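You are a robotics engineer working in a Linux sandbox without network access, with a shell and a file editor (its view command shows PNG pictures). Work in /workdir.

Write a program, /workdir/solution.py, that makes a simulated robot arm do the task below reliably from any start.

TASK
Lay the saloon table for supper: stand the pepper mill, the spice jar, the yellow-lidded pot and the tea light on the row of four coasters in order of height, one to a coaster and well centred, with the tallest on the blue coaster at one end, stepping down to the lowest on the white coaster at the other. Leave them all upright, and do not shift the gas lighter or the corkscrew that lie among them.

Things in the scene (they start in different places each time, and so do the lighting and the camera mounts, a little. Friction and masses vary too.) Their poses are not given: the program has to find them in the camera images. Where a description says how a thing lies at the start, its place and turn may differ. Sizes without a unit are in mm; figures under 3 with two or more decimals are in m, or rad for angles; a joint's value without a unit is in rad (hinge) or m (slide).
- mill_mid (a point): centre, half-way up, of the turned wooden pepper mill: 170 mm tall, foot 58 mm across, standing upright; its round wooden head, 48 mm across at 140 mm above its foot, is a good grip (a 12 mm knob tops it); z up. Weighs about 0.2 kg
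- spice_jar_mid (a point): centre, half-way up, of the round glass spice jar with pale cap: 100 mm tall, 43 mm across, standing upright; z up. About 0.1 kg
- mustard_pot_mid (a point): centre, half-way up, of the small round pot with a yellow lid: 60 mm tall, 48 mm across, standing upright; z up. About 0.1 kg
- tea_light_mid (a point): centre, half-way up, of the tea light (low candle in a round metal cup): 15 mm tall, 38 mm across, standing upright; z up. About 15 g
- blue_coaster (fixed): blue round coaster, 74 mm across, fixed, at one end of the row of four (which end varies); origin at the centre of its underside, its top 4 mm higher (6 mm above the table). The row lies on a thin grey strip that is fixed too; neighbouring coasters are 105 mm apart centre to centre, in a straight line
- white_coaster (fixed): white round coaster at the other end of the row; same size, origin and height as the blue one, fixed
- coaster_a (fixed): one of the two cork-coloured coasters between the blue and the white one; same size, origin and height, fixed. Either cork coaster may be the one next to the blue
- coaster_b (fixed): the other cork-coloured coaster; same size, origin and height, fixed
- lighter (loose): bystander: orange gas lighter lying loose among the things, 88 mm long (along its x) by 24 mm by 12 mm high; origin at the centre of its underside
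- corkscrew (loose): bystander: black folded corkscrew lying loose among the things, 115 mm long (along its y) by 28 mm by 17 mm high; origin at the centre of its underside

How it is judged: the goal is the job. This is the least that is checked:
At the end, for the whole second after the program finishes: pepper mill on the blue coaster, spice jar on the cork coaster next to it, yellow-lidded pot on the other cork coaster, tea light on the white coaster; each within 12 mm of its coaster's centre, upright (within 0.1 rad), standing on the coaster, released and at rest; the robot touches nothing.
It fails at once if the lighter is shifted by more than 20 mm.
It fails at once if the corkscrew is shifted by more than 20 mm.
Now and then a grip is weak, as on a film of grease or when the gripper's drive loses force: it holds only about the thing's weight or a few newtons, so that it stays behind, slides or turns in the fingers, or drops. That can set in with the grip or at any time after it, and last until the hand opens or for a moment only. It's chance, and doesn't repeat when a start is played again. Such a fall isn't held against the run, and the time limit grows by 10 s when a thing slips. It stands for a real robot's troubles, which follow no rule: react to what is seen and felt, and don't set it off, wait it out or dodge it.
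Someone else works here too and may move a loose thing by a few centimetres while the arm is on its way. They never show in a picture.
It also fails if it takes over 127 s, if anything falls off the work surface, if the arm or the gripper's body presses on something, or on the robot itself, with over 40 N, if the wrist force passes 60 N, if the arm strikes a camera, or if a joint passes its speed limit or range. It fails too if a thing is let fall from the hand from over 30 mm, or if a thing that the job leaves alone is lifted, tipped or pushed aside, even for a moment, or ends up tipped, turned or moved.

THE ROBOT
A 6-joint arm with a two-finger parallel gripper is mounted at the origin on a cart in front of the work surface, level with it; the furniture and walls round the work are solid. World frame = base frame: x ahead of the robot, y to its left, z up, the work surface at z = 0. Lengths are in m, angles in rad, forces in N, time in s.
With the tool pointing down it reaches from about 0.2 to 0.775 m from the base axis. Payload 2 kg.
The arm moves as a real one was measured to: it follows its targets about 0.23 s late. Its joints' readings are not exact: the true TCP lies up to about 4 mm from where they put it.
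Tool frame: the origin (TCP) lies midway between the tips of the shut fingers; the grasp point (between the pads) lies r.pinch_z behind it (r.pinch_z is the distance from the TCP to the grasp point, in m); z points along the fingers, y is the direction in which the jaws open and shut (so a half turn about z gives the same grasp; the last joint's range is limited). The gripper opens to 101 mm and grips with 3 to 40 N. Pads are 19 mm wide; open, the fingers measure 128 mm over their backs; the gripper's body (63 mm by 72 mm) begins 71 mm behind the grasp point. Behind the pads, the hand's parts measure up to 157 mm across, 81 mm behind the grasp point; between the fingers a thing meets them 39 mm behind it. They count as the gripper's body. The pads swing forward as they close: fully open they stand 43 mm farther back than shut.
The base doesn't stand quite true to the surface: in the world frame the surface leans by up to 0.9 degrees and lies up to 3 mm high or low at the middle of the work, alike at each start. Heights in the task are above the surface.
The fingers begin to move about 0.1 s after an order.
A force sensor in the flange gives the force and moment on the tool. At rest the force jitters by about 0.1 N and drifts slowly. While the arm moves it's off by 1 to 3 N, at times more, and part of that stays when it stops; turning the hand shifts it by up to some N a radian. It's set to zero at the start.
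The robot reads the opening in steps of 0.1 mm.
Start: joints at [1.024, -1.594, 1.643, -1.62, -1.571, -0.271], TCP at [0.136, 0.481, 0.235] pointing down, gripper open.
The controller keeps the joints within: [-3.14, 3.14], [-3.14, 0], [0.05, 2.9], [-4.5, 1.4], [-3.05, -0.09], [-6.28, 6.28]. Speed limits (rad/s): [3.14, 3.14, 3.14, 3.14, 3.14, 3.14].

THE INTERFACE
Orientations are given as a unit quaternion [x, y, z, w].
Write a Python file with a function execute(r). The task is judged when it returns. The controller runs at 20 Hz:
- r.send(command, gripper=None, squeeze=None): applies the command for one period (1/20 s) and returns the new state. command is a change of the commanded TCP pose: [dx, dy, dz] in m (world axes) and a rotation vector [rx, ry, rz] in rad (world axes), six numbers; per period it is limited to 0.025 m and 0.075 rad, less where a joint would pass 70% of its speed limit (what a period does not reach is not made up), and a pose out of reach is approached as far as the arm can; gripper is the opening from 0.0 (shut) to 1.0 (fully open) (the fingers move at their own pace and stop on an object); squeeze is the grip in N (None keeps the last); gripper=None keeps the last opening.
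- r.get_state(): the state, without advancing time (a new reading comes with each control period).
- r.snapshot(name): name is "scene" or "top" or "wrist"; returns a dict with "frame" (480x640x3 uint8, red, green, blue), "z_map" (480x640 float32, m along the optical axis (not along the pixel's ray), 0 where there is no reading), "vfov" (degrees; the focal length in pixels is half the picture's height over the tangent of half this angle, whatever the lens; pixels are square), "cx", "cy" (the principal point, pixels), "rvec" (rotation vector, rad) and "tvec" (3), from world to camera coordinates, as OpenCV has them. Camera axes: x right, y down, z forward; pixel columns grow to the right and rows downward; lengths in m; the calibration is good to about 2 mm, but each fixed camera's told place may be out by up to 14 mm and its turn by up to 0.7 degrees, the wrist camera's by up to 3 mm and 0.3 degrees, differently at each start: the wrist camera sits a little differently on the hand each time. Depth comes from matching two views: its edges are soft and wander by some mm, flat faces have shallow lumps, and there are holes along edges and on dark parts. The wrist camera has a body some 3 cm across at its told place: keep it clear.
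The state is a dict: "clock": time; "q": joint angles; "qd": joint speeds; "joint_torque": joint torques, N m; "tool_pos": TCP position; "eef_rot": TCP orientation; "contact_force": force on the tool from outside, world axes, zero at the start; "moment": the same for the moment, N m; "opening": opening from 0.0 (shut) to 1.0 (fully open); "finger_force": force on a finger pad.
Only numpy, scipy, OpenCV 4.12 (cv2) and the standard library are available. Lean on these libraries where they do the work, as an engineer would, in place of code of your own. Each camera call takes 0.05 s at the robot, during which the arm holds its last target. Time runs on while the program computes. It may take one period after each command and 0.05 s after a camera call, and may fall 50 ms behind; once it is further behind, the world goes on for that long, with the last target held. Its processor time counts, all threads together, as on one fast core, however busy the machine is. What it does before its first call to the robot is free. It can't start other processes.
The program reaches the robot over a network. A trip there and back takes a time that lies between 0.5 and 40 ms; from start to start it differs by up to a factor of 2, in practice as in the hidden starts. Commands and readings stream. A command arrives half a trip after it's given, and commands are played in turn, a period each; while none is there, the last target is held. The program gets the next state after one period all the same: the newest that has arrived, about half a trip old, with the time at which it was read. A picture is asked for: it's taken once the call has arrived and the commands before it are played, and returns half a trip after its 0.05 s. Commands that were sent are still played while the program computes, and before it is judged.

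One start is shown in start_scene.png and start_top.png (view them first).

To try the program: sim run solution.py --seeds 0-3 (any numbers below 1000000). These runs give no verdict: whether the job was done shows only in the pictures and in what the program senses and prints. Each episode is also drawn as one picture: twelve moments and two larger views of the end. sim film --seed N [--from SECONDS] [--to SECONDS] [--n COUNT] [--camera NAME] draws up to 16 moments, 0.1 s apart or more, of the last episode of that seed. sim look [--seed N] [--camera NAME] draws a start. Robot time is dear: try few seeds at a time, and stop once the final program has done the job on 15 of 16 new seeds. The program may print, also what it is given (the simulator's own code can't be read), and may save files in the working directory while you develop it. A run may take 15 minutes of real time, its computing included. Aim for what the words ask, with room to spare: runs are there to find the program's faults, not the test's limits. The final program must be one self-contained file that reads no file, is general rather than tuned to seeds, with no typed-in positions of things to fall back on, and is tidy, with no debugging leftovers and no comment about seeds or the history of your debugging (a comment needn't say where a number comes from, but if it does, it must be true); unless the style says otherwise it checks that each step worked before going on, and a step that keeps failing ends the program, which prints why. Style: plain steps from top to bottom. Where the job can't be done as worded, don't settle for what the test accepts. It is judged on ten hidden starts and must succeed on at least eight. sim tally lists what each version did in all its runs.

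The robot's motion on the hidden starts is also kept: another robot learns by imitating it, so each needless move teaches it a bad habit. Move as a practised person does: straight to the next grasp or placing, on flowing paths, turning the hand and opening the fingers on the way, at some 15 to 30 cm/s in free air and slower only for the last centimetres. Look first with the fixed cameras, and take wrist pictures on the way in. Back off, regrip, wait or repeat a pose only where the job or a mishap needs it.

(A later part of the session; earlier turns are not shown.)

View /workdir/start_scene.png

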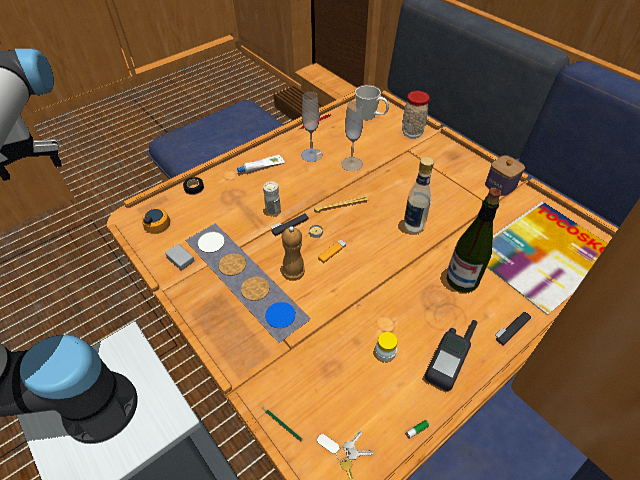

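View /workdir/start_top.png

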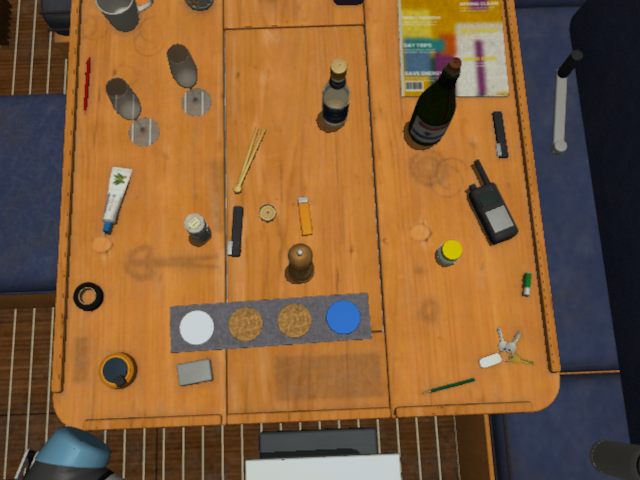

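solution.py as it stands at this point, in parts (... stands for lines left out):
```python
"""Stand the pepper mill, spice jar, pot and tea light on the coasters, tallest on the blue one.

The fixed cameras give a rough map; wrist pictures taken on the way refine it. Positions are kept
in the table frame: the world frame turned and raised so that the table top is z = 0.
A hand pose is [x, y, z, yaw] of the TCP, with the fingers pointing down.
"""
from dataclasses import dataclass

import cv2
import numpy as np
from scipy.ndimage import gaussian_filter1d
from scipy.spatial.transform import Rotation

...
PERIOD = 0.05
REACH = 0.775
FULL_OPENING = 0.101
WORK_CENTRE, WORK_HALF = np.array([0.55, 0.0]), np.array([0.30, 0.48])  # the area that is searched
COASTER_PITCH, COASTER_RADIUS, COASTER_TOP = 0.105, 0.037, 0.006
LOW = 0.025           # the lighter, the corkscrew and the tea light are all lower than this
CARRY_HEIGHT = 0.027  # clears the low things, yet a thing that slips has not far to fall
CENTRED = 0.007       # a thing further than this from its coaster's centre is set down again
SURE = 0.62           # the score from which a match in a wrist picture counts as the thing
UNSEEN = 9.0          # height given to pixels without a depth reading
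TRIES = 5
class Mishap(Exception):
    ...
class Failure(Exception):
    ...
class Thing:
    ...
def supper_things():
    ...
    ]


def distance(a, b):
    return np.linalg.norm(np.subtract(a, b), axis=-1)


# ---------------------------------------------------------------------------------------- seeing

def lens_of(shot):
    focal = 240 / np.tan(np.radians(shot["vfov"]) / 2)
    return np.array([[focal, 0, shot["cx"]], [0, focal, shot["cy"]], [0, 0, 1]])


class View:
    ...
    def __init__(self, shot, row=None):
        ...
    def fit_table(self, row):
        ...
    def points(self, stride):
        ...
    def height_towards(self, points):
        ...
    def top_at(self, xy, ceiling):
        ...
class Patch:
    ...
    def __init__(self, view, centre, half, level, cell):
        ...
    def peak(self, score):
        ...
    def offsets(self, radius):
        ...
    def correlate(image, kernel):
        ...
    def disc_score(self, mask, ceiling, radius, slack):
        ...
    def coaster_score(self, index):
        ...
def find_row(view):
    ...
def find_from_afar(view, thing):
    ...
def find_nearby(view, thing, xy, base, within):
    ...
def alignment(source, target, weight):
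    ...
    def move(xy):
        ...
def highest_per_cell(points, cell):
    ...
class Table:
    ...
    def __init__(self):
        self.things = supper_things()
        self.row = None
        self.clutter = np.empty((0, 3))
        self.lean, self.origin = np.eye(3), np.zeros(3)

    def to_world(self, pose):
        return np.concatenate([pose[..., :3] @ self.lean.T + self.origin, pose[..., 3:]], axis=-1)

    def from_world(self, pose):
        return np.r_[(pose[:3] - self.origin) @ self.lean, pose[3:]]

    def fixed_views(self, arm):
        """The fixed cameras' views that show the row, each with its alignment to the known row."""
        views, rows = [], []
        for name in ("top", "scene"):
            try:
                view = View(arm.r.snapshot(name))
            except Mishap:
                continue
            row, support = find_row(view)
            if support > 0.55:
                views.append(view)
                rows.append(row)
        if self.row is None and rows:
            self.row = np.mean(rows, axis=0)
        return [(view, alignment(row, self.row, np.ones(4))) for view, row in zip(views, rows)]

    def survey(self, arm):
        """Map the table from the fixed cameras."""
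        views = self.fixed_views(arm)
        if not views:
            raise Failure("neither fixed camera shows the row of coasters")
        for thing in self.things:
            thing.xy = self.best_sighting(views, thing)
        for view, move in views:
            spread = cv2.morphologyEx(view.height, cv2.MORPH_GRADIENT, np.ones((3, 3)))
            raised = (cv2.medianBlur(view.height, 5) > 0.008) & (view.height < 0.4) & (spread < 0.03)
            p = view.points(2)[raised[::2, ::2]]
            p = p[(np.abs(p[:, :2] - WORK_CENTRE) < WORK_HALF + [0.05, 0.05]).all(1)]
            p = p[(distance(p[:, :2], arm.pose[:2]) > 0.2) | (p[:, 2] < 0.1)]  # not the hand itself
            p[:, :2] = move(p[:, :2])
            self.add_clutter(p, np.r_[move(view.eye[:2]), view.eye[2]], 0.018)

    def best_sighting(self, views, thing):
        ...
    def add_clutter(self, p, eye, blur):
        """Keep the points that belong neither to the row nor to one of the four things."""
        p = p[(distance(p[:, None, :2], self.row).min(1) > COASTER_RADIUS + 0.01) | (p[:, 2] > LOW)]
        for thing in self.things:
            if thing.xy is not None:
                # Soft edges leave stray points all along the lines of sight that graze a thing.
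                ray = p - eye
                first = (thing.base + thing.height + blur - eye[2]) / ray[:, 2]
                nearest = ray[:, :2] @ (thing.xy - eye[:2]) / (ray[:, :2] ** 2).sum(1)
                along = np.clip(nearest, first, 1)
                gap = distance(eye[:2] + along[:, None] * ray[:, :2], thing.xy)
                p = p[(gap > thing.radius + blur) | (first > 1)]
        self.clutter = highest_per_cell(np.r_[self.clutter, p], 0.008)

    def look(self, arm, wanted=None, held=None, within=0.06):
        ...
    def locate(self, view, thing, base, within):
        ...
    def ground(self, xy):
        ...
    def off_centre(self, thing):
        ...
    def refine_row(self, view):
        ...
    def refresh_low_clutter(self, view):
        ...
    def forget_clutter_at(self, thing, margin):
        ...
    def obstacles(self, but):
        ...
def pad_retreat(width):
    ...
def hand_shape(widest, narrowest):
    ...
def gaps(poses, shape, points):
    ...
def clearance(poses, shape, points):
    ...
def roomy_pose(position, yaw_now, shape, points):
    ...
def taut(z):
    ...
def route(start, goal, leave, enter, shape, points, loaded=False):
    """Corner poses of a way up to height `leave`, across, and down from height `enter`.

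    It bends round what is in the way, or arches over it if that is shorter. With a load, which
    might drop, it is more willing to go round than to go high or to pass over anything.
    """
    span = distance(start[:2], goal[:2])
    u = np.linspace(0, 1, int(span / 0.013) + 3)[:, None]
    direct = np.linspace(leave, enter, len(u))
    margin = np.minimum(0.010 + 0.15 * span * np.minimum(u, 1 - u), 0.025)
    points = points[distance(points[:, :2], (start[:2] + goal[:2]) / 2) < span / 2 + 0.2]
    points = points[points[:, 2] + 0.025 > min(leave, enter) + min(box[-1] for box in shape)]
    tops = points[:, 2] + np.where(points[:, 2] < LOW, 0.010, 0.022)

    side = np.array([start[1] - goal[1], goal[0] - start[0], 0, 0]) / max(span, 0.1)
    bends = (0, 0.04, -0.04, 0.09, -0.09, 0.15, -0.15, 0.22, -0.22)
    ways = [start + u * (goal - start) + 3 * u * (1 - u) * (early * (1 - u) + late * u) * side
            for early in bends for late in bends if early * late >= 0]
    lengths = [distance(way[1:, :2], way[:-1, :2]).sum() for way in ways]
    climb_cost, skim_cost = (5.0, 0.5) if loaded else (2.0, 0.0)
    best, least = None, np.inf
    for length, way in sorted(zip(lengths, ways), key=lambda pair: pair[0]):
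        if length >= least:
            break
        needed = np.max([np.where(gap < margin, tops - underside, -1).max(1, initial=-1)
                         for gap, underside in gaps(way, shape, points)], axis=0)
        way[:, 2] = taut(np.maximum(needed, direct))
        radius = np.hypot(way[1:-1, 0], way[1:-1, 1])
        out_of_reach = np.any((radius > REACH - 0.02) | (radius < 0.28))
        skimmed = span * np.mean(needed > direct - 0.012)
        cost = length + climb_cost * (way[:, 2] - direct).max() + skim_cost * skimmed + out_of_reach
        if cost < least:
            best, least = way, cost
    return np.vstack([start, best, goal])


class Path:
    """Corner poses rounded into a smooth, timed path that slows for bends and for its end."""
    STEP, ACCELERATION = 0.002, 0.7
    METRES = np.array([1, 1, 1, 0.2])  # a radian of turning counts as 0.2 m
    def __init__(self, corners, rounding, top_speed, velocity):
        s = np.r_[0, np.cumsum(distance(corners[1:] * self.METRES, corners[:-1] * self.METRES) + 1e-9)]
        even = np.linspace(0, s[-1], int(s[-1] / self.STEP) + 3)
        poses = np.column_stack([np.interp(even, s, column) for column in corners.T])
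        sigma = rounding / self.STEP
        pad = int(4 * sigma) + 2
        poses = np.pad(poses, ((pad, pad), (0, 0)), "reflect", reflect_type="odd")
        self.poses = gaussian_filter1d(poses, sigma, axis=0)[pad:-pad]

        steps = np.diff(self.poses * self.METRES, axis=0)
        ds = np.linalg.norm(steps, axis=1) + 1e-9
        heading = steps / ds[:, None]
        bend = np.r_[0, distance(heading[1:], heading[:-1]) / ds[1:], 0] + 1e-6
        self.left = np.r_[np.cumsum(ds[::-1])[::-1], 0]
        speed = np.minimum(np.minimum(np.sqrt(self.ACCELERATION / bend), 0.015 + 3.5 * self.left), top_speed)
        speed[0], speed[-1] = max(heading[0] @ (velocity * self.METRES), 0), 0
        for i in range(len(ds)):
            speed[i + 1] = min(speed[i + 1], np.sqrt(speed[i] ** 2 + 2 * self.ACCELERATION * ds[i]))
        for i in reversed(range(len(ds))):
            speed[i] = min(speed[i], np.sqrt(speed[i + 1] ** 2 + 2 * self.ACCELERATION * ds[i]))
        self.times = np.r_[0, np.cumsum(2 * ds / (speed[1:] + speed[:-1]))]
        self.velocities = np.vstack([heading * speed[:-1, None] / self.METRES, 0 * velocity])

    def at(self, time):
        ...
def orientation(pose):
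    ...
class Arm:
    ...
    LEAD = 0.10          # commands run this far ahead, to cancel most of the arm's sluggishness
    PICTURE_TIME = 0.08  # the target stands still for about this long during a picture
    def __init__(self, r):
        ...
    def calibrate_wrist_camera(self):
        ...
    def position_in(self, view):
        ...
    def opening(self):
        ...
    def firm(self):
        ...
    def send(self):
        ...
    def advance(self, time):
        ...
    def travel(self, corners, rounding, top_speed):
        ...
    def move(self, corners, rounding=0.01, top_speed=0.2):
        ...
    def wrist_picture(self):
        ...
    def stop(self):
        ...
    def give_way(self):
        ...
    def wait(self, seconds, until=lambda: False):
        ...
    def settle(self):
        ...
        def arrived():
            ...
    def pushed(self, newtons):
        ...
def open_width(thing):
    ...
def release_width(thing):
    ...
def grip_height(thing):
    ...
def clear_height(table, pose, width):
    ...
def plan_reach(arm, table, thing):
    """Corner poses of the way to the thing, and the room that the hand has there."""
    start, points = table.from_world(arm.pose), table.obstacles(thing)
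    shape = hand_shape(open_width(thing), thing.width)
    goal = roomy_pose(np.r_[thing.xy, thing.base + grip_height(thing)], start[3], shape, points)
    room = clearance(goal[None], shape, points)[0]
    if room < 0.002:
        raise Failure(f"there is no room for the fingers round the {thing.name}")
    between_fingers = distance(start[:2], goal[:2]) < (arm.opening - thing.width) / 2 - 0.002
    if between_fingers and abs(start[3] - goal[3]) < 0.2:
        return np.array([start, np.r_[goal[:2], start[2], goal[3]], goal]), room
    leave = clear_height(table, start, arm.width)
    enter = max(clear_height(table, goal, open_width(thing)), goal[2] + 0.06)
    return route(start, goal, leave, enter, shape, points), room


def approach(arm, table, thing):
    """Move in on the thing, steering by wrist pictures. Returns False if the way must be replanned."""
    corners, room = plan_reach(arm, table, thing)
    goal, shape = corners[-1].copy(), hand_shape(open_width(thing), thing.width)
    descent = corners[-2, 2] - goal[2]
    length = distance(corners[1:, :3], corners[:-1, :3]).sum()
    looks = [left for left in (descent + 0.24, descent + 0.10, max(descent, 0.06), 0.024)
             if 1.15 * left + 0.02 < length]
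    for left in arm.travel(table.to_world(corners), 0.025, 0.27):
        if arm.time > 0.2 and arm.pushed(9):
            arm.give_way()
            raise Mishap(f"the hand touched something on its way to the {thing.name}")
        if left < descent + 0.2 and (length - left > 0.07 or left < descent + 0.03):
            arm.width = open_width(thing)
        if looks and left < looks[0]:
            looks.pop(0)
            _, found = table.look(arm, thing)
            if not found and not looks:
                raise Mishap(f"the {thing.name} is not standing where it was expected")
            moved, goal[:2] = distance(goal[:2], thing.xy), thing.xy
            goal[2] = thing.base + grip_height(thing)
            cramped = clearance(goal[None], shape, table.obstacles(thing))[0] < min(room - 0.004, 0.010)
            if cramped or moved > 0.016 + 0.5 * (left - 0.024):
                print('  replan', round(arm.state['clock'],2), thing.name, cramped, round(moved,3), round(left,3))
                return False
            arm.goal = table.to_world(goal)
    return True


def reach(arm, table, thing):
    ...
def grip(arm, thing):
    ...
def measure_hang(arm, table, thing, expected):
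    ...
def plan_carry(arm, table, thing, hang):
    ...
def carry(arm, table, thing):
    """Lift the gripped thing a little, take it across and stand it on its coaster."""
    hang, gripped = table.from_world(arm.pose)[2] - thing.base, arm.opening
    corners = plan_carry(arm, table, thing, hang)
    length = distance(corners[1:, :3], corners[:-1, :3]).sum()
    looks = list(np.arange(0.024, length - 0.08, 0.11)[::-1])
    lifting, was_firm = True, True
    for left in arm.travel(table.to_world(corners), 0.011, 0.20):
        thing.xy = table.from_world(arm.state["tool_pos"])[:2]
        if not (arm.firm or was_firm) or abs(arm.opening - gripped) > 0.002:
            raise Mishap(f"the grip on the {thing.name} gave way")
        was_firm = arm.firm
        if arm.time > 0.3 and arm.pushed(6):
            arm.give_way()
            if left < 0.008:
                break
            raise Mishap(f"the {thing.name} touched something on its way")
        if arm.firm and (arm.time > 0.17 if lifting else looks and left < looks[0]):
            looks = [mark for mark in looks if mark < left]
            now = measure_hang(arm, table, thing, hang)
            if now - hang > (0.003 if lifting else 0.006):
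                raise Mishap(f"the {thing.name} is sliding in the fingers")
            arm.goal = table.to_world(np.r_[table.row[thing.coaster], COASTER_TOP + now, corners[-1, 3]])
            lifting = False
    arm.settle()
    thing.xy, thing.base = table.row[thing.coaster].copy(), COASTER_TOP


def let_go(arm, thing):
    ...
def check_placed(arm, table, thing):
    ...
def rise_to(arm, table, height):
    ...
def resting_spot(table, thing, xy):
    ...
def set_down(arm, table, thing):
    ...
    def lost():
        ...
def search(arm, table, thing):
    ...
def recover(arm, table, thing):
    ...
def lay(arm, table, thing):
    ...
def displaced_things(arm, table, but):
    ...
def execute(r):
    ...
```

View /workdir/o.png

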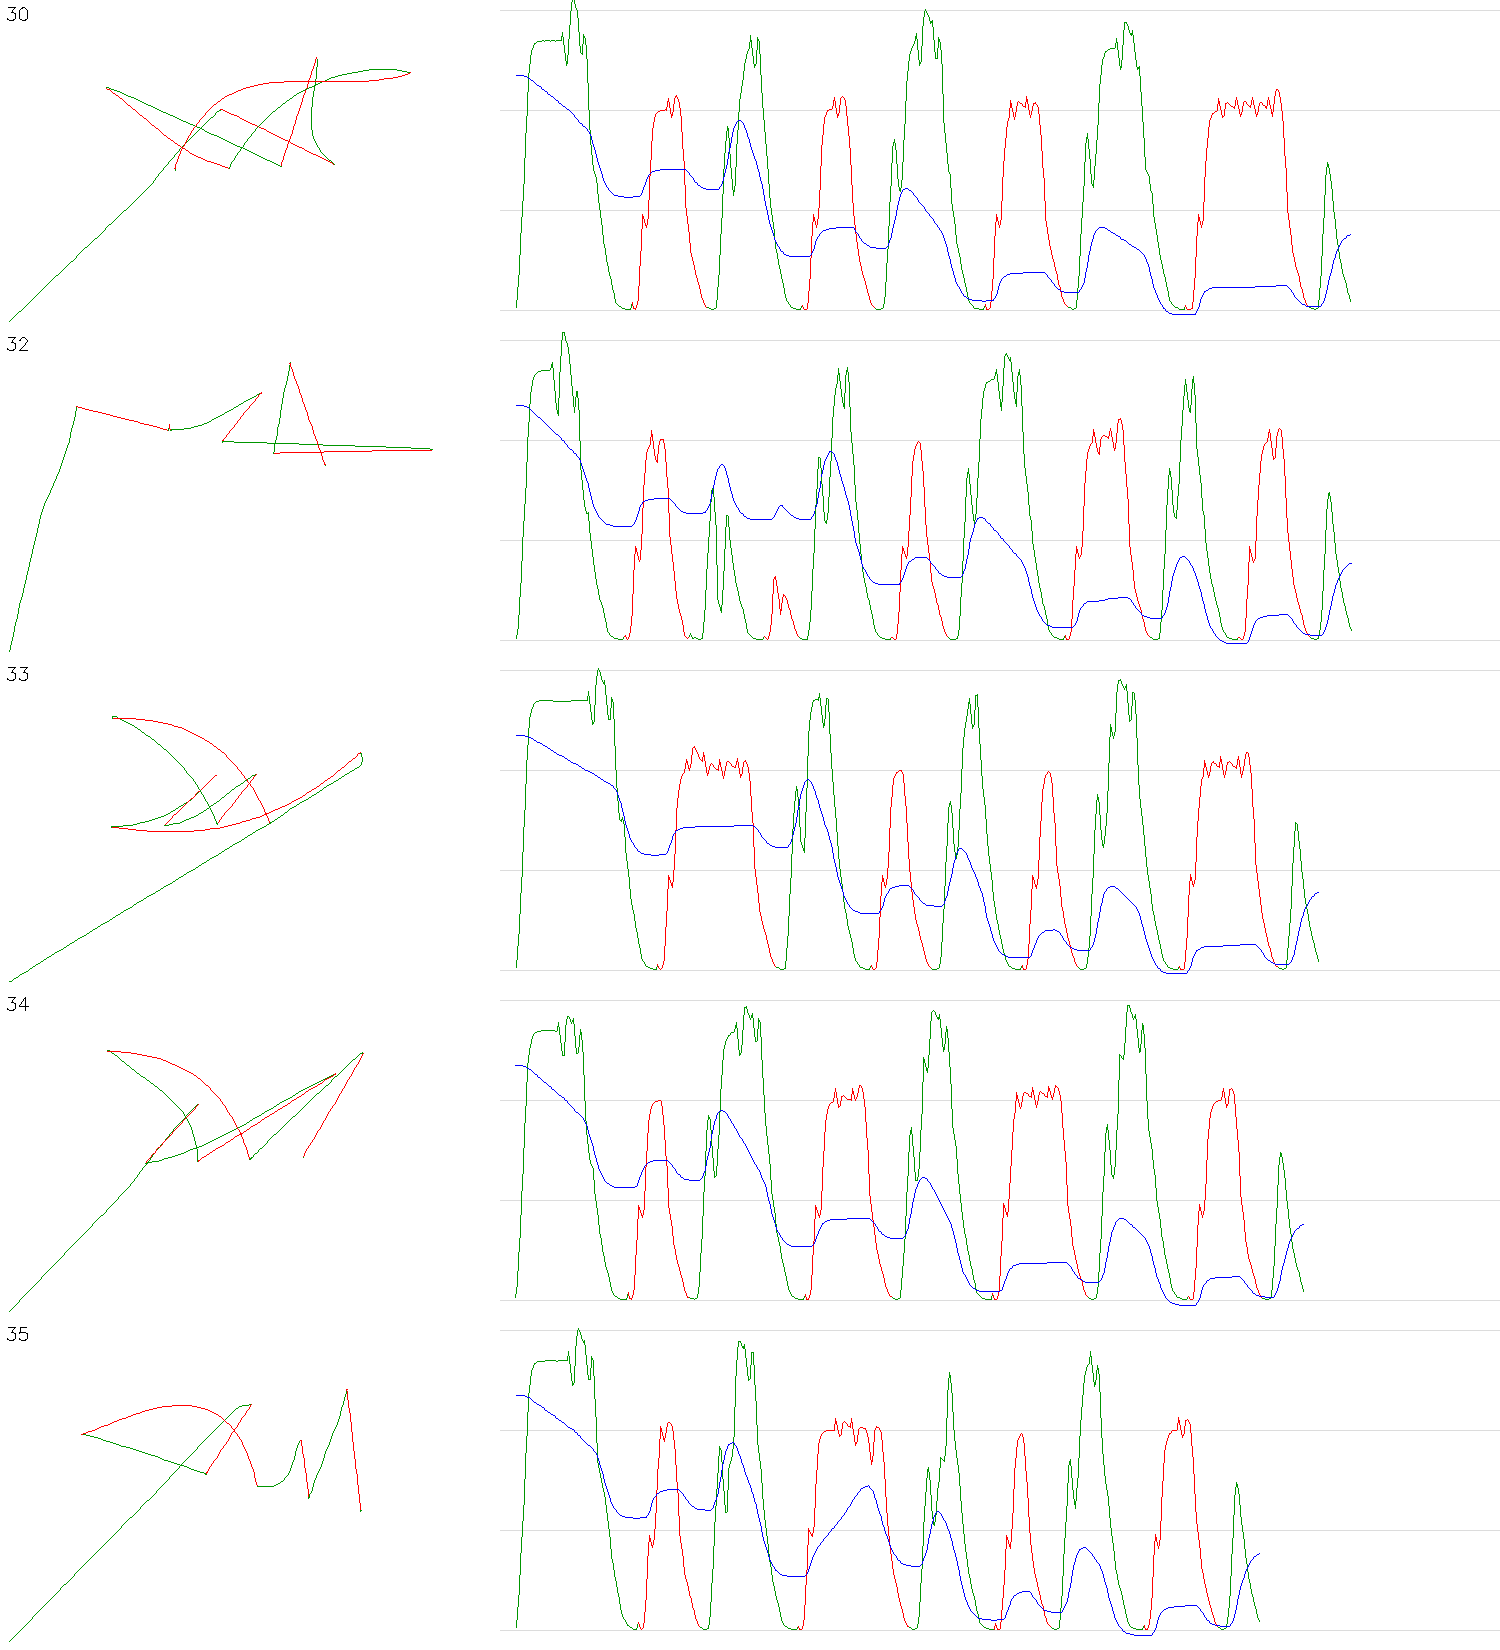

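```bash
cd /workdir; python3 - <<'E'
import re
t=open('solution.py').read()
def rep(a,b):
    global t
    assert t.count(a)==1,a
    t=t.replace(a,b)
def between(a,b,new):
    global t
    i=t.index(a);j=t.index(b,i);t=t[:i]+new+t[j:]
between("    def fixed_views","        for thing in self.things:\n            thing.xy = self.best",'''    def aligned(self, views):
        """Pair each fixed camera's view with the move that takes its places onto the map."""
        return [(views[name], alignment(row, self.row, np.ones(4))) for name, row in self.row_from.items()]

    def fixed_views(self, arm):
        return self.aligned({name: View(arm.r.snapshot(name)) for name in self.row_from})

    def survey(self, arm):
        """Map the table from the fixed cameras. One whose view is blocked is left out."""
        views = {}
        for name in ("top", "scene"):
            with suppress(Mishap):
                views[name] = View(arm.r.snapshot(name))
                row, support = find_row(views[name])
                if support > 0.55:
                    self.row_from[name] = row
        if not self.row_from:
            raise Failure("neither fixed camera shows the row of coasters")
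        self.row = np.mean(list(self.row_from.values()), axis=0)
        views = self.aligned(views)
''')
rep("        self.row = None\n","        self.row = None     # the coasters' centres, blue first\n        self.row_from = {}  # the same as each fixed camera has them\n")
rep("from dataclasses","from contextlib import suppress\nfrom dataclasses")
rep("(5.0, 0.5) if loaded else (2.0, 0.0)","(5.0, 0.5) if loaded else (1.0, 0.0)")
rep("    lengths = [distance(way[1:, :2], way[:-1, :2]).sum() for way in ways]\n","    lengths = [length_of(way[:, :2]) + 0.01 * (way is not ways[0]) for way in ways]  # favour the straight way\n")
t=t.replace("distance(corners[1:, :3], corners[:-1, :3]).sum()","length_of(corners[:, :3])")
rep("# ---------------------------------------------------------------------------------------- seeing","def length_of(line):\n    return distance(line[1:], line[:-1]).sum()\n\n\n# ---------------------------------------------------------------------------------------- seeing")
rep("STEP, ACCELERATION = 0.002, 0.7","STEP, ACCELERATION, IN_BENDS = 0.002, 0.7, 1.1  # m; m/s^2 along and across the path")
rep("speed = np.minimum(np.minimum(np.sqrt(self.ACCELERATION / bend), 0.015 + 3.5 * self.left), top_speed)","speed = np.minimum(np.sqrt(self.IN_BENDS / bend), 0.015 + 3.5 * self.left).clip(max=top_speed)")
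rep("0.025, 0.27)","0.025, 0.26)")
rep("(arm.opening - thing.width) / 2 - 0.002","(arm.width - thing.width) / 2 - 0.002")
t=re.sub(r"\n[^\n]*print\('  [^\n]*","",t)
open('solution.py','w').write(t)
E
cat solution.py; awk 'length>110' solution.py
```

```text
"""Stand the pepper mill, spice jar, pot and tea light on the coasters, tallest on the blue one.

The fixed cameras give a rough map; wrist pictures taken on the way refine it. Positions are kept
in the table frame: the world frame turned and raised so that the table top is z = 0.
A hand pose is [x, y, z, yaw] of the TCP, with the fingers pointing down.
"""
from contextlib import suppress
from dataclasses import dataclass

import cv2
import numpy as np
from scipy.ndimage import gaussian_filter1d
from scipy.spatial.transform import Rotation

cv2.setNumThreads(1)

PERIOD = 0.05
REACH = 0.775
FULL_OPENING = 0.101
WORK_CENTRE, WORK_HALF = np.array([0.55, 0.0]), np.array([0.30, 0.48])  # the area that is searched
COASTER_PITCH, COASTER_RADIUS, COASTER_TOP = 0.105, 0.037, 0.006
LOW = 0.025           # the lighter, the corkscrew and the tea light are all lower than this
CARRY_HEIGHT = 0.027  # clears the low things, yet a thing that slips has not far to fall
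CENTRED = 0.007       # a thing further than this from its coaster's centre is set down again
SURE = 0.62           # the score from which a match in a wrist picture counts as the thing
UNSEEN = 9.0          # height given to pixels without a depth reading
TRIES = 5


class Mishap(Exception):
    """A step went wrong and is worth another try."""


class Failure(Exception):
    """The job cannot go on."""


@dataclass(eq=False)
class Thing:
    name: str
    coaster: int            # counted from the blue one
    height: float
    radius: float
    face: float             # height of the round upper face that the cameras look for,
    face_radius: float      # its radius,
    face_band: tuple        # and how far below and above that height it reaches
    width: float            # across the grip
    tips: float             # height of the fingertips above the foot when gripped
    squeeze: float
    yellow: bool = False
    xy: np.ndarray = None   # where it stands
    base: float = 0.0       # height of what it stands on
    crown: float = None     # height of the middle of its top above its foot, as the wrist sees it


def supper_things():
    return [
        Thing("pepper mill", coaster=0, height=0.170, radius=0.029, width=0.048, tips=0.124,
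              face=0.152, face_radius=0.021, face_band=(0.006, 0.022), squeeze=14),
        Thing("spice jar", coaster=1, height=0.100, radius=0.022, width=0.042, tips=0.064,
              face=0.100, face_radius=0.0205, face_band=(0.005, 0.006), squeeze=12),
        Thing("yellow-lidded pot", coaster=2, height=0.060, radius=0.024, width=0.047, tips=0.021,
              face=0.060, face_radius=0.021, face_band=(0.005, 0.006), squeeze=12, yellow=True),
        Thing("tea light", coaster=3, height=0.015, radius=0.019, width=0.037, tips=0.0045,
              face=0.013, face_radius=0.019, face_band=(0.008, 0.006), squeeze=8),
    ]


def distance(a, b):
    return np.linalg.norm(np.subtract(a, b), axis=-1)


def length_of(line):
    return distance(line[1:], line[:-1]).sum()


# ---------------------------------------------------------------------------------------- seeing

def lens_of(shot):
    focal = 240 / np.tan(np.radians(shot["vfov"]) / 2)
    return np.array([[focal, 0, shot["cx"]], [0, focal, shot["cy"]], [0, 0, 1]])


class View:
    """A camera picture in the table frame, with each pixel's height above the table."""

    def __init__(self, shot, row=None):
        self.lens = lens_of(shot)
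        self.rgb = shot["frame"]
        self.depth = cv2.medianBlur(shot["z_map"], 3)
        self.rot = cv2.Rodrigues(np.asarray(shot["rvec"], float))[0]
        self.eye = -self.rot.T @ shot["tvec"]

        slope_x, slope_y, level = self.fit_table(row)
        self.lean = Rotation.from_rotvec([slope_y, -slope_x, 0]).as_matrix()
        self.origin = np.array([0, 0, level])
        self.rot, self.eye = self.rot @ self.lean, (self.eye - self.origin) @ self.lean

        k = self.rot[:, 2] @ np.linalg.inv(self.lens)
        v, u = np.ogrid[:480, :640]
        height = self.eye[2] + self.depth * (k[0] * u + k[1] * v + k[2])
        self.height = np.where(self.depth > 0, height, UNSEEN).astype(np.float32)

    def fit_table(self, row):
        p = self.points(8).reshape(-1, 3)
        p = p[(np.abs(p[:, :2] - WORK_CENTRE) < WORK_HALF).all(1) & (np.abs(p[:, 2]) < 0.04)]
        if row is not None:
            p = p[distance(p[:, None, :2], row).min(1) > 0.07]
        if len(p) < 150:
            raise Mishap("the camera sees too little of the table")
        terms = np.c_[p[:, :2], np.ones(len(p))]
        plane = np.array([0, 0, np.median(p[:, 2])])
        for band in (0.012, 0.006, 0.003, 0.002, 0.002):
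            keep = np.abs(terms @ plane - p[:, 2]) < band
            plane = np.linalg.lstsq(terms[keep], p[keep, 2], rcond=None)[0]
        return plane

    def points(self, stride):
        v, u = np.mgrid[:480:stride, :640:stride]
        rays = np.dstack([u, v, np.ones_like(u)]) @ (np.linalg.inv(self.lens).T @ self.rot)
        return self.eye + rays * self.depth[::stride, ::stride, None]

    def height_towards(self, points):
        """Height of whatever is seen in the direction of each point."""
        p = (np.atleast_2d(points) - self.eye) @ self.rot.T @ self.lens.T
        u, v = np.round(p[:, :2] / np.maximum(p[:, 2:], 1e-3)).astype(int).T
        inside = (u >= 0) & (u < 640) & (v >= 0) & (v < 480)
        return np.where(inside, self.height[v.clip(0, 479), u.clip(0, 639)], UNSEEN)

    def top_at(self, xy, ceiling):
        """Height of the top of what stands at xy, or None if it is hidden."""
        p = self.points(3).reshape(-1, 3)
        z = p[(distance(p[:, :2], xy) < 0.013) & (p[:, 2] < ceiling), 2]
        return np.median(z) if len(z) > 10 else None


class Patch:
    """A level rectangle of cells at some height above the table, as one view shows it."""

    def __init__(self, view, centre, half, level, cell):
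        self.cell, self.corner = cell, centre - half
        rows, columns = (2 * np.broadcast_to(half, 2) / cell).astype(int) + 1
        origin = view.rot @ (np.r_[self.corner, level] - view.eye)
        warp = view.lens @ np.c_[view.rot[:, 1] * cell, view.rot[:, 0] * cell, origin]
        rgb = cv2.warpPerspective(view.rgb, warp, (columns, rows),
                                  flags=cv2.INTER_LINEAR | cv2.WARP_INVERSE_MAP)
        self.height = cv2.warpPerspective(view.height, warp, (columns, rows), borderValue=UNSEEN,
                                          flags=cv2.INTER_NEAREST | cv2.WARP_INVERSE_MAP)
        self.red, self.green, self.blue = cv2.split(rgb.astype(np.float32))
        self.warmth = (self.red - self.blue) / (self.red + self.blue + 10)  # same in shade and sun

    def peak(self, score):
        _, best, _, (j, i) = cv2.minMaxLoc(score)
        return self.corner + self.cell * np.array([i, j]), best

    def offsets(self, radius):
        n = int(radius / self.cell) + 1
        dx, dy = np.mgrid[-n:n + 1, -n:n + 1].astype(np.float32) * self.cell
        return dx, dy, np.hypot(dx, dy) + 1e-9

    @staticmethod
    def correlate(image, kernel):
        return cv2.filter2D(image.astype(np.float32), -1, kernel, borderType=cv2.BORDER_CONSTANT)

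    def disc_score(self, mask, ceiling, radius, slack):
        """Up to 1 where the mask fills a disc and is empty round it; hidden cells do not vote."""
        _, _, rho = self.offsets(radius + slack + 0.009)
        inner = rho * (rho < radius - slack)
        outer = (rho > radius + slack) & (rho < radius + slack + 0.009)
        votes = np.where(self.height > ceiling, 0, np.where(mask, 1, -1))
        return self.correlate(votes, (inner / inner.sum() - outer / outer.sum()) / 2)

    def coaster_score(self, index):
        """The share of a coaster's rim that shows its step in colour to the grey strip."""
        feature = (-self.warmth, self.warmth, self.warmth, np.log(self.blue + 10))[index]
        gradient = np.gradient(cv2.GaussianBlur(feature, (0, 0), 1.0))
        seen = cv2.erode((self.height < COASTER_TOP + 0.01).astype(np.uint8), np.ones((5, 5)))
        gain = seen / np.maximum(np.hypot(*gradient), 0.075)
        dx, dy, rho = self.offsets(COASTER_RADIUS + 3 * self.cell)
        ring = np.exp(-0.5 * ((rho - COASTER_RADIUS) / self.cell) ** 2)
        ring /= ring.sum()
        return -sum(self.correlate(g * gain, ring * d / rho) for g, d in zip(gradient, (dx, dy)))


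def find_row(view):
    """The four coaster centres, blue first, and how well their rims show."""
    patch = Patch(view, WORK_CENTRE, WORK_HALF, COASTER_TOP, 0.002)
    scores = [patch.coaster_score(index) for index in range(4)]
    blue, _ = patch.peak(scores[0] + patch.disc_score(patch.warmth < -0.2, LOW, COASTER_RADIUS, 0))
    angle = np.radians(np.arange(0, 360, 0.25))
    rows = blue + COASTER_PITCH * np.arange(4)[:, None, None] * np.c_[np.cos(angle), np.sin(angle)]
    cells = ((rows - patch.corner) / patch.cell).astype(np.float32)
    support = np.mean([cv2.remap(score, c[None, :, 1], c[None, :, 0], cv2.INTER_LINEAR)[0]
                       for score, c in zip(scores, cells)], axis=0)
    return rows[:, support.argmax()], support.max()


def find_from_afar(view, thing):
    """The places in a fixed camera's view of the work area that look like the thing, and their scores."""
    level = thing.base + thing.face
    below, above = np.add(thing.face_band, (0.010, 0.006))
    patch = Patch(view, WORK_CENTRE, WORK_HALF, level - below / 2 * (thing.height > LOW), 0.002)
    if thing.height > LOW:
        score = patch.disc_score(patch.height > level - below, level + above, thing.face_radius, 0.003)
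        if thing.yellow:
            yellow = (patch.warmth > 0.3) & (patch.green > 0.75 * patch.red)
            score = np.minimum(score, cv2.blur(yellow.astype(np.float32), (9, 9)) + 0.2)
    else:
        # The tea light barely shows in depth: it is a disc paler than the wood, with bright wax.
        wood = cv2.medianBlur((patch.warmth * 255).clip(0, 255).astype(np.uint8), 51) / 255
        daylight = cv2.medianBlur(patch.green.astype(np.uint8), 51)
        pale = patch.warmth < wood - 0.08
        wax = pale & (patch.warmth > 0.25 * wood) & (patch.green > 0.75 * daylight)
        shape = (patch.disc_score(pale, 0.03, thing.radius + 0.002, 0.003)
                 + patch.disc_score(patch.height > thing.base + 0.004, 0.03, thing.radius, 0.003)) / 2
        score = np.minimum(shape, cv2.blur(wax.astype(np.float32), (9, 9)) + 0.2)
    i, j = np.nonzero(score > 0.55)
    return patch.corner + patch.cell * np.c_[i, j], score[i, j]


def find_nearby(view, thing, xy, base, within):
    """The centre of an upright thing in a wrist view, near xy and with its foot at height base."""
    level = base + thing.face
    below, above = thing.face_band
    patch = Patch(view, xy, within + thing.radius + 0.01, level - below / 2, 0.001)
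    mask = patch.height > level - below
    return patch.peak(patch.disc_score(mask, level + above, thing.face_radius, 0))


def alignment(source, target, weight):
    """The level turn and shift that bring source points onto target points, as a function."""
    a, b = (np.asarray(p) @ [1, 1j] for p in (source, target))
    mid_a, mid_b = np.average(a, weights=weight), np.average(b, weights=weight)
    turn = np.sum(weight * (b - mid_b) * np.conj(a - mid_a)) + 0.002  # a single point gives no turn

    def move(xy):
        z = (xy @ [1, 1j] - mid_a) * turn / abs(turn) + mid_b
        return np.stack([z.real, z.imag], axis=-1)
    return move


def highest_per_cell(points, cell):
    points = points[np.argsort(-points[:, 2])]
    _, first = np.unique(np.floor(points[:, :2] / cell) @ [1, 10000], return_index=True)
    return points[first]


class Table:
    """What is known of the table: the coasters, the four things, and all else as a set of points."""

    def __init__(self):
        self.things = supper_things()
        self.row = None     # the coasters' centres, blue first
        self.row_from = {}  # the same as each fixed camera has them
        self.clutter = np.empty((0, 3))
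        self.lean, self.origin = np.eye(3), np.zeros(3)

    def to_world(self, pose):
        return np.concatenate([pose[..., :3] @ self.lean.T + self.origin, pose[..., 3:]], axis=-1)

    def from_world(self, pose):
        return np.r_[(pose[:3] - self.origin) @ self.lean, pose[3:]]

    def aligned(self, views):
        """Pair each fixed camera's view with the move that takes its places onto the map."""
        return [(views[name], alignment(row, self.row, np.ones(4))) for name, row in self.row_from.items()]

    def fixed_views(self, arm):
        return self.aligned({name: View(arm.r.snapshot(name)) for name in self.row_from})

    def survey(self, arm):
        """Map the table from the fixed cameras. One whose view is blocked is left out."""
        views = {}
        for name in ("top", "scene"):
            with suppress(Mishap):
                views[name] = View(arm.r.snapshot(name))
                row, support = find_row(views[name])
                if support > 0.55:
                    self.row_from[name] = row
        if not self.row_from:
            raise Failure("neither fixed camera shows the row of coasters")
        self.row = np.mean(list(self.row_from.values()), axis=0)
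        views = self.aligned(views)
        for thing in self.things:
            thing.xy = self.best_sighting(views, thing)
        for view, move in views:
            spread = cv2.morphologyEx(view.height, cv2.MORPH_GRADIENT, np.ones((3, 3)))
            raised = (cv2.medianBlur(view.height, 5) > 0.008) & (view.height < 0.4) & (spread < 0.03)
            p = view.points(2)[raised[::2, ::2]]
            p = p[(np.abs(p[:, :2] - WORK_CENTRE) < WORK_HALF + [0.05, 0.05]).all(1)]
            p = p[(distance(p[:, :2], arm.pose[:2]) > 0.2) | (p[:, 2] < 0.1)]  # not the hand itself
            p[:, :2] = move(p[:, :2])
            self.add_clutter(p, np.r_[move(view.eye[:2]), view.eye[2]], 0.018)

    def best_sighting(self, views, thing):
        """The likeliest place within reach that no other thing takes up, or None."""
        best, best_score = None, 0
        for view, move in views:
            places, scores = find_from_afar(view, thing)
            places = move(places)
            scores = scores * (distance(places, 0) < REACH + 0.02)
            for other in self.things:
                if other is not thing and other.xy is not None:
                    scores = scores * (distance(places, other.xy) > other.radius + thing.radius - 0.005)
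            if scores.max(initial=0) > best_score:
                best, best_score = places[scores.argmax()], scores.max()
        return best

    def add_clutter(self, p, eye, blur):
        """Keep the points that belong neither to the row nor to one of the four things."""
        p = p[(distance(p[:, None, :2], self.row).min(1) > COASTER_RADIUS + 0.01) | (p[:, 2] > LOW)]
        for thing in self.things:
            if thing.xy is not None:
< truncated lines 314-568 >
...NING

    @property
    def firm(self):
        return self.state["finger_force"] > 0.7 * self.squeeze

    def send(self):
        ahead = self.pose + self.LEAD * self.velocity
        step = ahead[:3] - self.sent_position
        turn = (orientation(ahead) * self.sent_rotation.inv()).as_rotvec()
        scale = 1 / max(1, np.linalg.norm(step) / 0.021, np.linalg.norm(turn) / 0.074)
        self.sent_position = self.sent_position + scale * step
        self.sent_rotation = Rotation.from_rotvec(scale * turn) * self.sent_rotation
        self.state = self.r.send(scale * np.r_[step, turn], min(self.width / FULL_OPENING, 1), self.squeeze)
        self.force_zero += np.clip(self.state["contact_force"] - self.force_zero, -0.1, 0.1)

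    def advance(self, time):
        self.time += time
        pose, self.velocity, self.left = self.path.at(self.time)
        miss = self.goal - self.path.poses[-1] - self.shift
        self.shift += miss * min(0.3, 0.006 / (np.linalg.norm(miss) + 1e-9))
        self.pose = pose + self.shift
        self.send()

    def travel(self, corners, rounding, top_speed):
        """Follow a path, yielding the length left each period. `goal` may be corrected meanwhile."""
        self.path = Path(corners, rounding, top_speed, self.velocity)
        self.goal, self.shift, self.time, self.owed = corners[-1], np.zeros(4), 0.0, 0.0
        while self.time < self.path.times[-1] or distance(self.pose, self.goal) > 0.0005:
            time, self.owed = PERIOD + self.owed, 0.0
            self.advance(time)
            yield self.left
        self.path = None

    def move(self, corners, rounding=0.01, top_speed=0.2):
        for _ in self.travel(corners, rounding, top_speed):
            pass

    def wrist_picture(self):
        """On a path, the time that a picture takes is made up before and after it."""
        if self.path is not None:
            self.advance(PERIOD + self.PICTURE_TIME / 2)
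            self.owed = self.PICTURE_TIME / 2
        shot = self.r.snapshot("wrist")
        return dict(shot, tvec=shot["tvec"] + self.camera_error)

    def stop(self):
        self.path, self.velocity = None, np.zeros(4)
        self.send()

    def give_way(self):
        """Stop, and go back to where the hand was last reported to be."""
        self.pose = np.r_[self.state["tool_pos"], self.pose[3:]]
        self.stop()

    def wait(self, seconds, until=lambda: False):
        for _ in range(round(seconds / PERIOD)):
            if until():
                break
            self.send()

    def settle(self):
        """Let the arm catch up, and make good any part of a command that the controller cut off."""
        def arrived():
            return distance(self.state["tool_pos"], self.pose[:3]) < 0.001 or self.pushed(4)

        self.wait(0.6, until=arrived)
        if not arrived():
            self.sent_position = self.state["tool_pos"].copy()
            self.wait(0.6, until=arrived)

    def pushed(self, newtons):
        """Whether something presses the hand up or aside."""
        force = self.state["contact_force"] - self.force_zero
        return np.hypot(np.hypot(force[0], force[1]), max(force[2], 0)) > newtons


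# ------------------------------------------------------------------------------------- the steps

def open_width(thing):
    return thing.width + 0.044


def release_width(thing):
    return thing.width + 0.024


def grip_height(thing):
    """Height of the TCP above the thing's foot while it is gripped."""
    return thing.tips - pad_retreat(thing.width)


def clear_height(table, pose, width):
    """TCP height at which the open fingers are well above any thing that stands between them."""
    tops = [t.base + t.height for t in table.things
            if t.xy is not None and distance(t.xy, pose[:2]) < 0.06]
    return max([pose[2]] + [top + 0.04 - pad_retreat(width) for top in tops])


def plan_reach(arm, table, thing):
    """Corner poses of the way to the thing, and the room that the hand has there."""
    start, points = table.from_world(arm.pose), table.obstacles(thing)
    shape = hand_shape(open_width(thing), thing.width)
    goal = roomy_pose(np.r_[thing.xy, thing.base + grip_height(thing)], start[3], shape, points)
    room = clearance(goal[None], shape, points)[0]
    if room < 0.002:
        raise Failure(f"there is no room for the fingers round the {thing.name}")
    between_fingers = distance(start[:2], goal[:2]) < (arm.width - thing.width) / 2 - 0.002
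    if between_fingers and abs(start[3] - goal[3]) < 0.2:
        return np.array([start, np.r_[goal[:2], start[2], goal[3]], goal]), room
    leave = clear_height(table, start, arm.width)
    enter = max(clear_height(table, goal, open_width(thing)), goal[2] + 0.06)
    return route(start, goal, leave, enter, shape, points), room


def approach(arm, table, thing):
    """Move in on the thing, steering by wrist pictures. Returns False if the way must be replanned."""
    corners, room = plan_reach(arm, table, thing)
    goal, shape = corners[-1].copy(), hand_shape(open_width(thing), thing.width)
    descent = corners[-2, 2] - goal[2]
    length = length_of(corners[:, :3])
    looks = [left for left in (descent + 0.24, descent + 0.10, max(descent, 0.06), 0.024)
             if 1.15 * left + 0.02 < length]
    for left in arm.travel(table.to_world(corners), 0.025, 0.26):
        if arm.time > 0.2 and arm.pushed(9):
            arm.give_way()
            raise Mishap(f"the hand touched something on its way to the {thing.name}")
        if left < descent + 0.2 and (length - left > 0.07 or left < descent + 0.03):
            arm.width = open_width(thing)
        if looks and left < looks[0]:
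            looks.pop(0)
            _, found = table.look(arm, thing)
            if not found and not looks:
                raise Mishap(f"the {thing.name} is not standing where it was expected")
            moved, goal[:2] = distance(goal[:2], thing.xy), thing.xy
            goal[2] = thing.base + grip_height(thing)
            cramped = clearance(goal[None], shape, table.obstacles(thing))[0] < min(room - 0.004, 0.010)
            if cramped or moved > 0.016 + 0.5 * (left - 0.024):
                return False
            arm.goal = table.to_world(goal)
    return True


def reach(arm, table, thing):
    """Bring the open fingers round the thing and see that it stands midway between them."""
    for _ in range(TRIES):
        if approach(arm, table, thing):
            view, found = table.look(arm, thing)
            if not found:
                raise Mishap(f"the {thing.name} is not between the fingers")
            top = view.top_at(thing.xy, thing.base + thing.height + 0.01)
            if top is not None and distance(thing.xy, arm.position_in(view)[:2]) < 0.004:
                thing.crown = top - thing.base
                return
            arm.settle()
    raise Mishap(f"the hand could not be lined up with the {thing.name}")


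def grip(arm, thing):
    """The fingers are sent only a little inside the thing, lest they wedge over it if it slips."""
    arm.width, arm.squeeze, arm.gripping = thing.width - 0.0045, thing.squeeze, True
    arm.wait(0.9, until=lambda: arm.firm)
    arm.send()
    if arm.opening > thing.width + 0.006 or not arm.firm:
        raise Mishap(f"the fingers have no firm hold of the {thing.name}")


def measure_hang(arm, table, thing, expected):
    """How far below the TCP a wrist picture puts the held thing's foot."""
    view, _ = table.look(arm, held=thing)
    tcp = arm.position_in(view)
    top = view.top_at(tcp[:2], tcp[2] - expected + thing.height + 0.012)
    return expected if top is None else tcp[2] - top + thing.crown


def plan_carry(arm, table, thing, hang):
    start, points = table.from_world(arm.pose), table.obstacles(thing)
    hand, load = hand_shape(release_width(thing), thing.width), (0, 0, 0, 0, thing.radius, -hang)
    goal = roomy_pose(np.r_[table.row[thing.coaster], COASTER_TOP + hang], start[3], hand, points)
    cruise = CARRY_HEIGHT + hang
    return route(start, goal, cruise, cruise, hand + [load], points, loaded=True)


def carry(arm, table, thing):
    """Lift the gripped thing a little, take it across and stand it on its coaster."""
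    hang, gripped = table.from_world(arm.pose)[2] - thing.base, arm.opening
    corners = plan_carry(arm, table, thing, hang)
    length = length_of(corners[:, :3])
    looks = list(np.arange(0.024, length - 0.08, 0.11)[::-1])
    lifting, was_firm = True, True
    for left in arm.travel(table.to_world(corners), 0.011, 0.20):
        thing.xy = table.from_world(arm.state["tool_pos"])[:2]
        if not (arm.firm or was_firm) or abs(arm.opening - gripped) > 0.002:
            raise Mishap(f"the grip on the {thing.name} gave way")
        was_firm = arm.firm
        if arm.time > 0.3 and arm.pushed(6):
            arm.give_way()
            if left < 0.008:
                break
            raise Mishap(f"the {thing.name} touched something on its way")
        if arm.firm and (arm.time > 0.17 if lifting else looks and left < looks[0]):
            looks = [mark for mark in looks if mark < left]
            now = measure_hang(arm, table, thing, hang)
            if now - hang > (0.003 if lifting else 0.006):
                raise Mishap(f"the {thing.name} is sliding in the fingers")
            arm.goal = table.to_world(np.r_[table.row[thing.coaster], COASTER_TOP + now, corners[-1, 3]])
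            lifting = False
    arm.settle()
    thing.xy, thing.base = table.row[thing.coaster].copy(), COASTER_TOP


def let_go(arm, thing):
    arm.width, arm.gripping = release_width(thing), False
    arm.wait(0.9, until=lambda: arm.opening > thing.width + 0.012)


def check_placed(arm, table, thing):
    _, found = table.look(arm, thing)
    if not found:
        raise Mishap(f"the {thing.name} is not standing on its coaster")
    if table.off_centre(thing) > CENTRED:
        raise Mishap(f"the {thing.name} stands {table.off_centre(thing) * 1000:.0f} mm off centre")


def rise_to(arm, table, height):
    start = table.from_world(arm.pose)
    arm.move(table.to_world(np.array([start, np.r_[start[:2], height, start[3]]])))
    arm.settle()


def resting_spot(table, thing, xy):
    """The nearest place where the thing can stand: its coaster if close, or else clear, level table."""
    if distance(xy, table.row[thing.coaster]) < 0.05:
        return table.row[thing.coaster].copy()
    spots = xy + np.mgrid[-0.08:0.081:0.01, -0.08:0.081:0.01].reshape(2, -1).T
    free = distance(spots[:, None], table.obstacles(thing)[:, :2]).min(1) > thing.radius + 0.015
    from_coaster = distance(spots[:, None], table.row).min(1)
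    level = (from_coaster < 0.02) | (from_coaster > COASTER_RADIUS + thing.radius + 0.005)
    return spots[np.argmin(distance(spots, xy) + ~free + 0.05 * ~level)]


def set_down(arm, table, thing):
    """If the thing still hangs in the fingers, lower it to the table."""
    def lost():
        return arm.opening < thing.width - 0.003 or arm.state["finger_force"] < 0.1 or arm.pushed(5)

    if lost():
        return
    hang = measure_hang(arm, table, thing, grip_height(thing))
    start = table.from_world(arm.pose)
    height = start[2] - hang
    if height < table.ground(start[:2]) + 0.005:
        return
    thing.xy = resting_spot(table, thing, start[:2]) if height > 0.017 else start[:2]
    over, down = np.r_[thing.xy, start[2:]], np.r_[thing.xy, table.ground(thing.xy) + hang + 0.001, start[3]]
    for _ in arm.travel(table.to_world(np.array([start, over, down])), 0.005, 0.12):
        if lost():
            arm.width = release_width(thing)
            arm.give_way()
            return


def search(arm, table, thing):
    """Find a thing whose place is unknown: by the fixed cameras, then from over each end of the row."""
    for end in (None, 0, 3):
        if end is not None:
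            start = table.from_world(arm.pose)
            goal = np.r_[table.row[end] + [0.08, 0], 0.25, start[3]]
            leave = clear_height(table, start, arm.width)
            corners = route(start, goal, leave, goal[2], hand_shape(arm.width, 0), table.obstacles(thing))
            arm.move(table.to_world(corners), 0.025)
            thing.xy = goal[:2]
        if end is None or not table.look(arm, thing, within=0.3)[1]:
            thing.base = 0.0
            thing.xy = table.best_sighting(table.fixed_views(arm), thing)
        if thing.xy is not None:
            table.forget_clutter_at(thing, 0.02)
            return
    raise Failure(f"the {thing.name} is nowhere to be seen standing; it may have fallen over")


def recover(arm, table, thing):
    """After a mishap, get the hand empty and open, and see where the thing is now."""
    arm.stop()
    if arm.gripping:
        set_down(arm, table, thing)
        let_go(arm, thing)
        arm.wait(0.3)
    if table.look(arm, thing)[1] and not arm.pushed(4):
        return
    rise_to(arm, table, max(thing.height + 0.08, table.from_world(arm.pose)[2] + 0.03))
    if not table.look(arm, thing, within=0.15)[1]:
        thing.xy = None


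def lay(arm, table, thing):
    """Stand one thing on its coaster."""
    for _ in range(TRIES):
        try:
            if thing.xy is None:
                search(arm, table, thing)
            reach(arm, table, thing)
            grip(arm, thing)
            carry(arm, table, thing)
            let_go(arm, thing)
            check_placed(arm, table, thing)
        except Mishap as mishap:
            print(f"At {arm.state['clock']:.1f} s {mishap}.")
            recover(arm, table, thing)
        if thing.xy is not None and table.off_centre(thing) <= CENTRED:
            print(f"The {thing.name} stands {table.off_centre(thing) * 1000:.0f} mm from its coaster's centre.")
            return
    raise Failure(f"the {thing.name} could not be placed in {TRIES} tries")


def displaced_things(arm, table, but):
    """The things that the cameras show to have left their coasters since they were placed."""
    views = table.fixed_views(arm)
    for thing in table.things:
        xy = None if thing is but else table.best_sighting(views, thing)
        if xy is not None and 0.015 < distance(xy, thing.xy) < 0.1:
            thing.xy = xy
    return [thing for thing in table.things if table.off_centre(thing) > 0.011]


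def execute(r):
    arm, table = Arm(r), Table()
    try:
        table.survey(arm)
        to_lay = table.things
        for _ in range(3):
            for thing in to_lay:
                lay(arm, table, thing)
            rise_to(arm, table, to_lay[-1].height + 0.065)
            to_lay = displaced_things(arm, table, but=to_lay[-1])
            if not to_lay:
                print("The table is laid.")
                return
        raise Failure("things keep leaving their coasters")
    except (Failure, Mishap) as reason:
        print(f"Stopped: {reason}.")
            print(f"The {thing.name} stands {table.off_centre(thing) * 1000:.0f} mm from its coaster's centre.")
```

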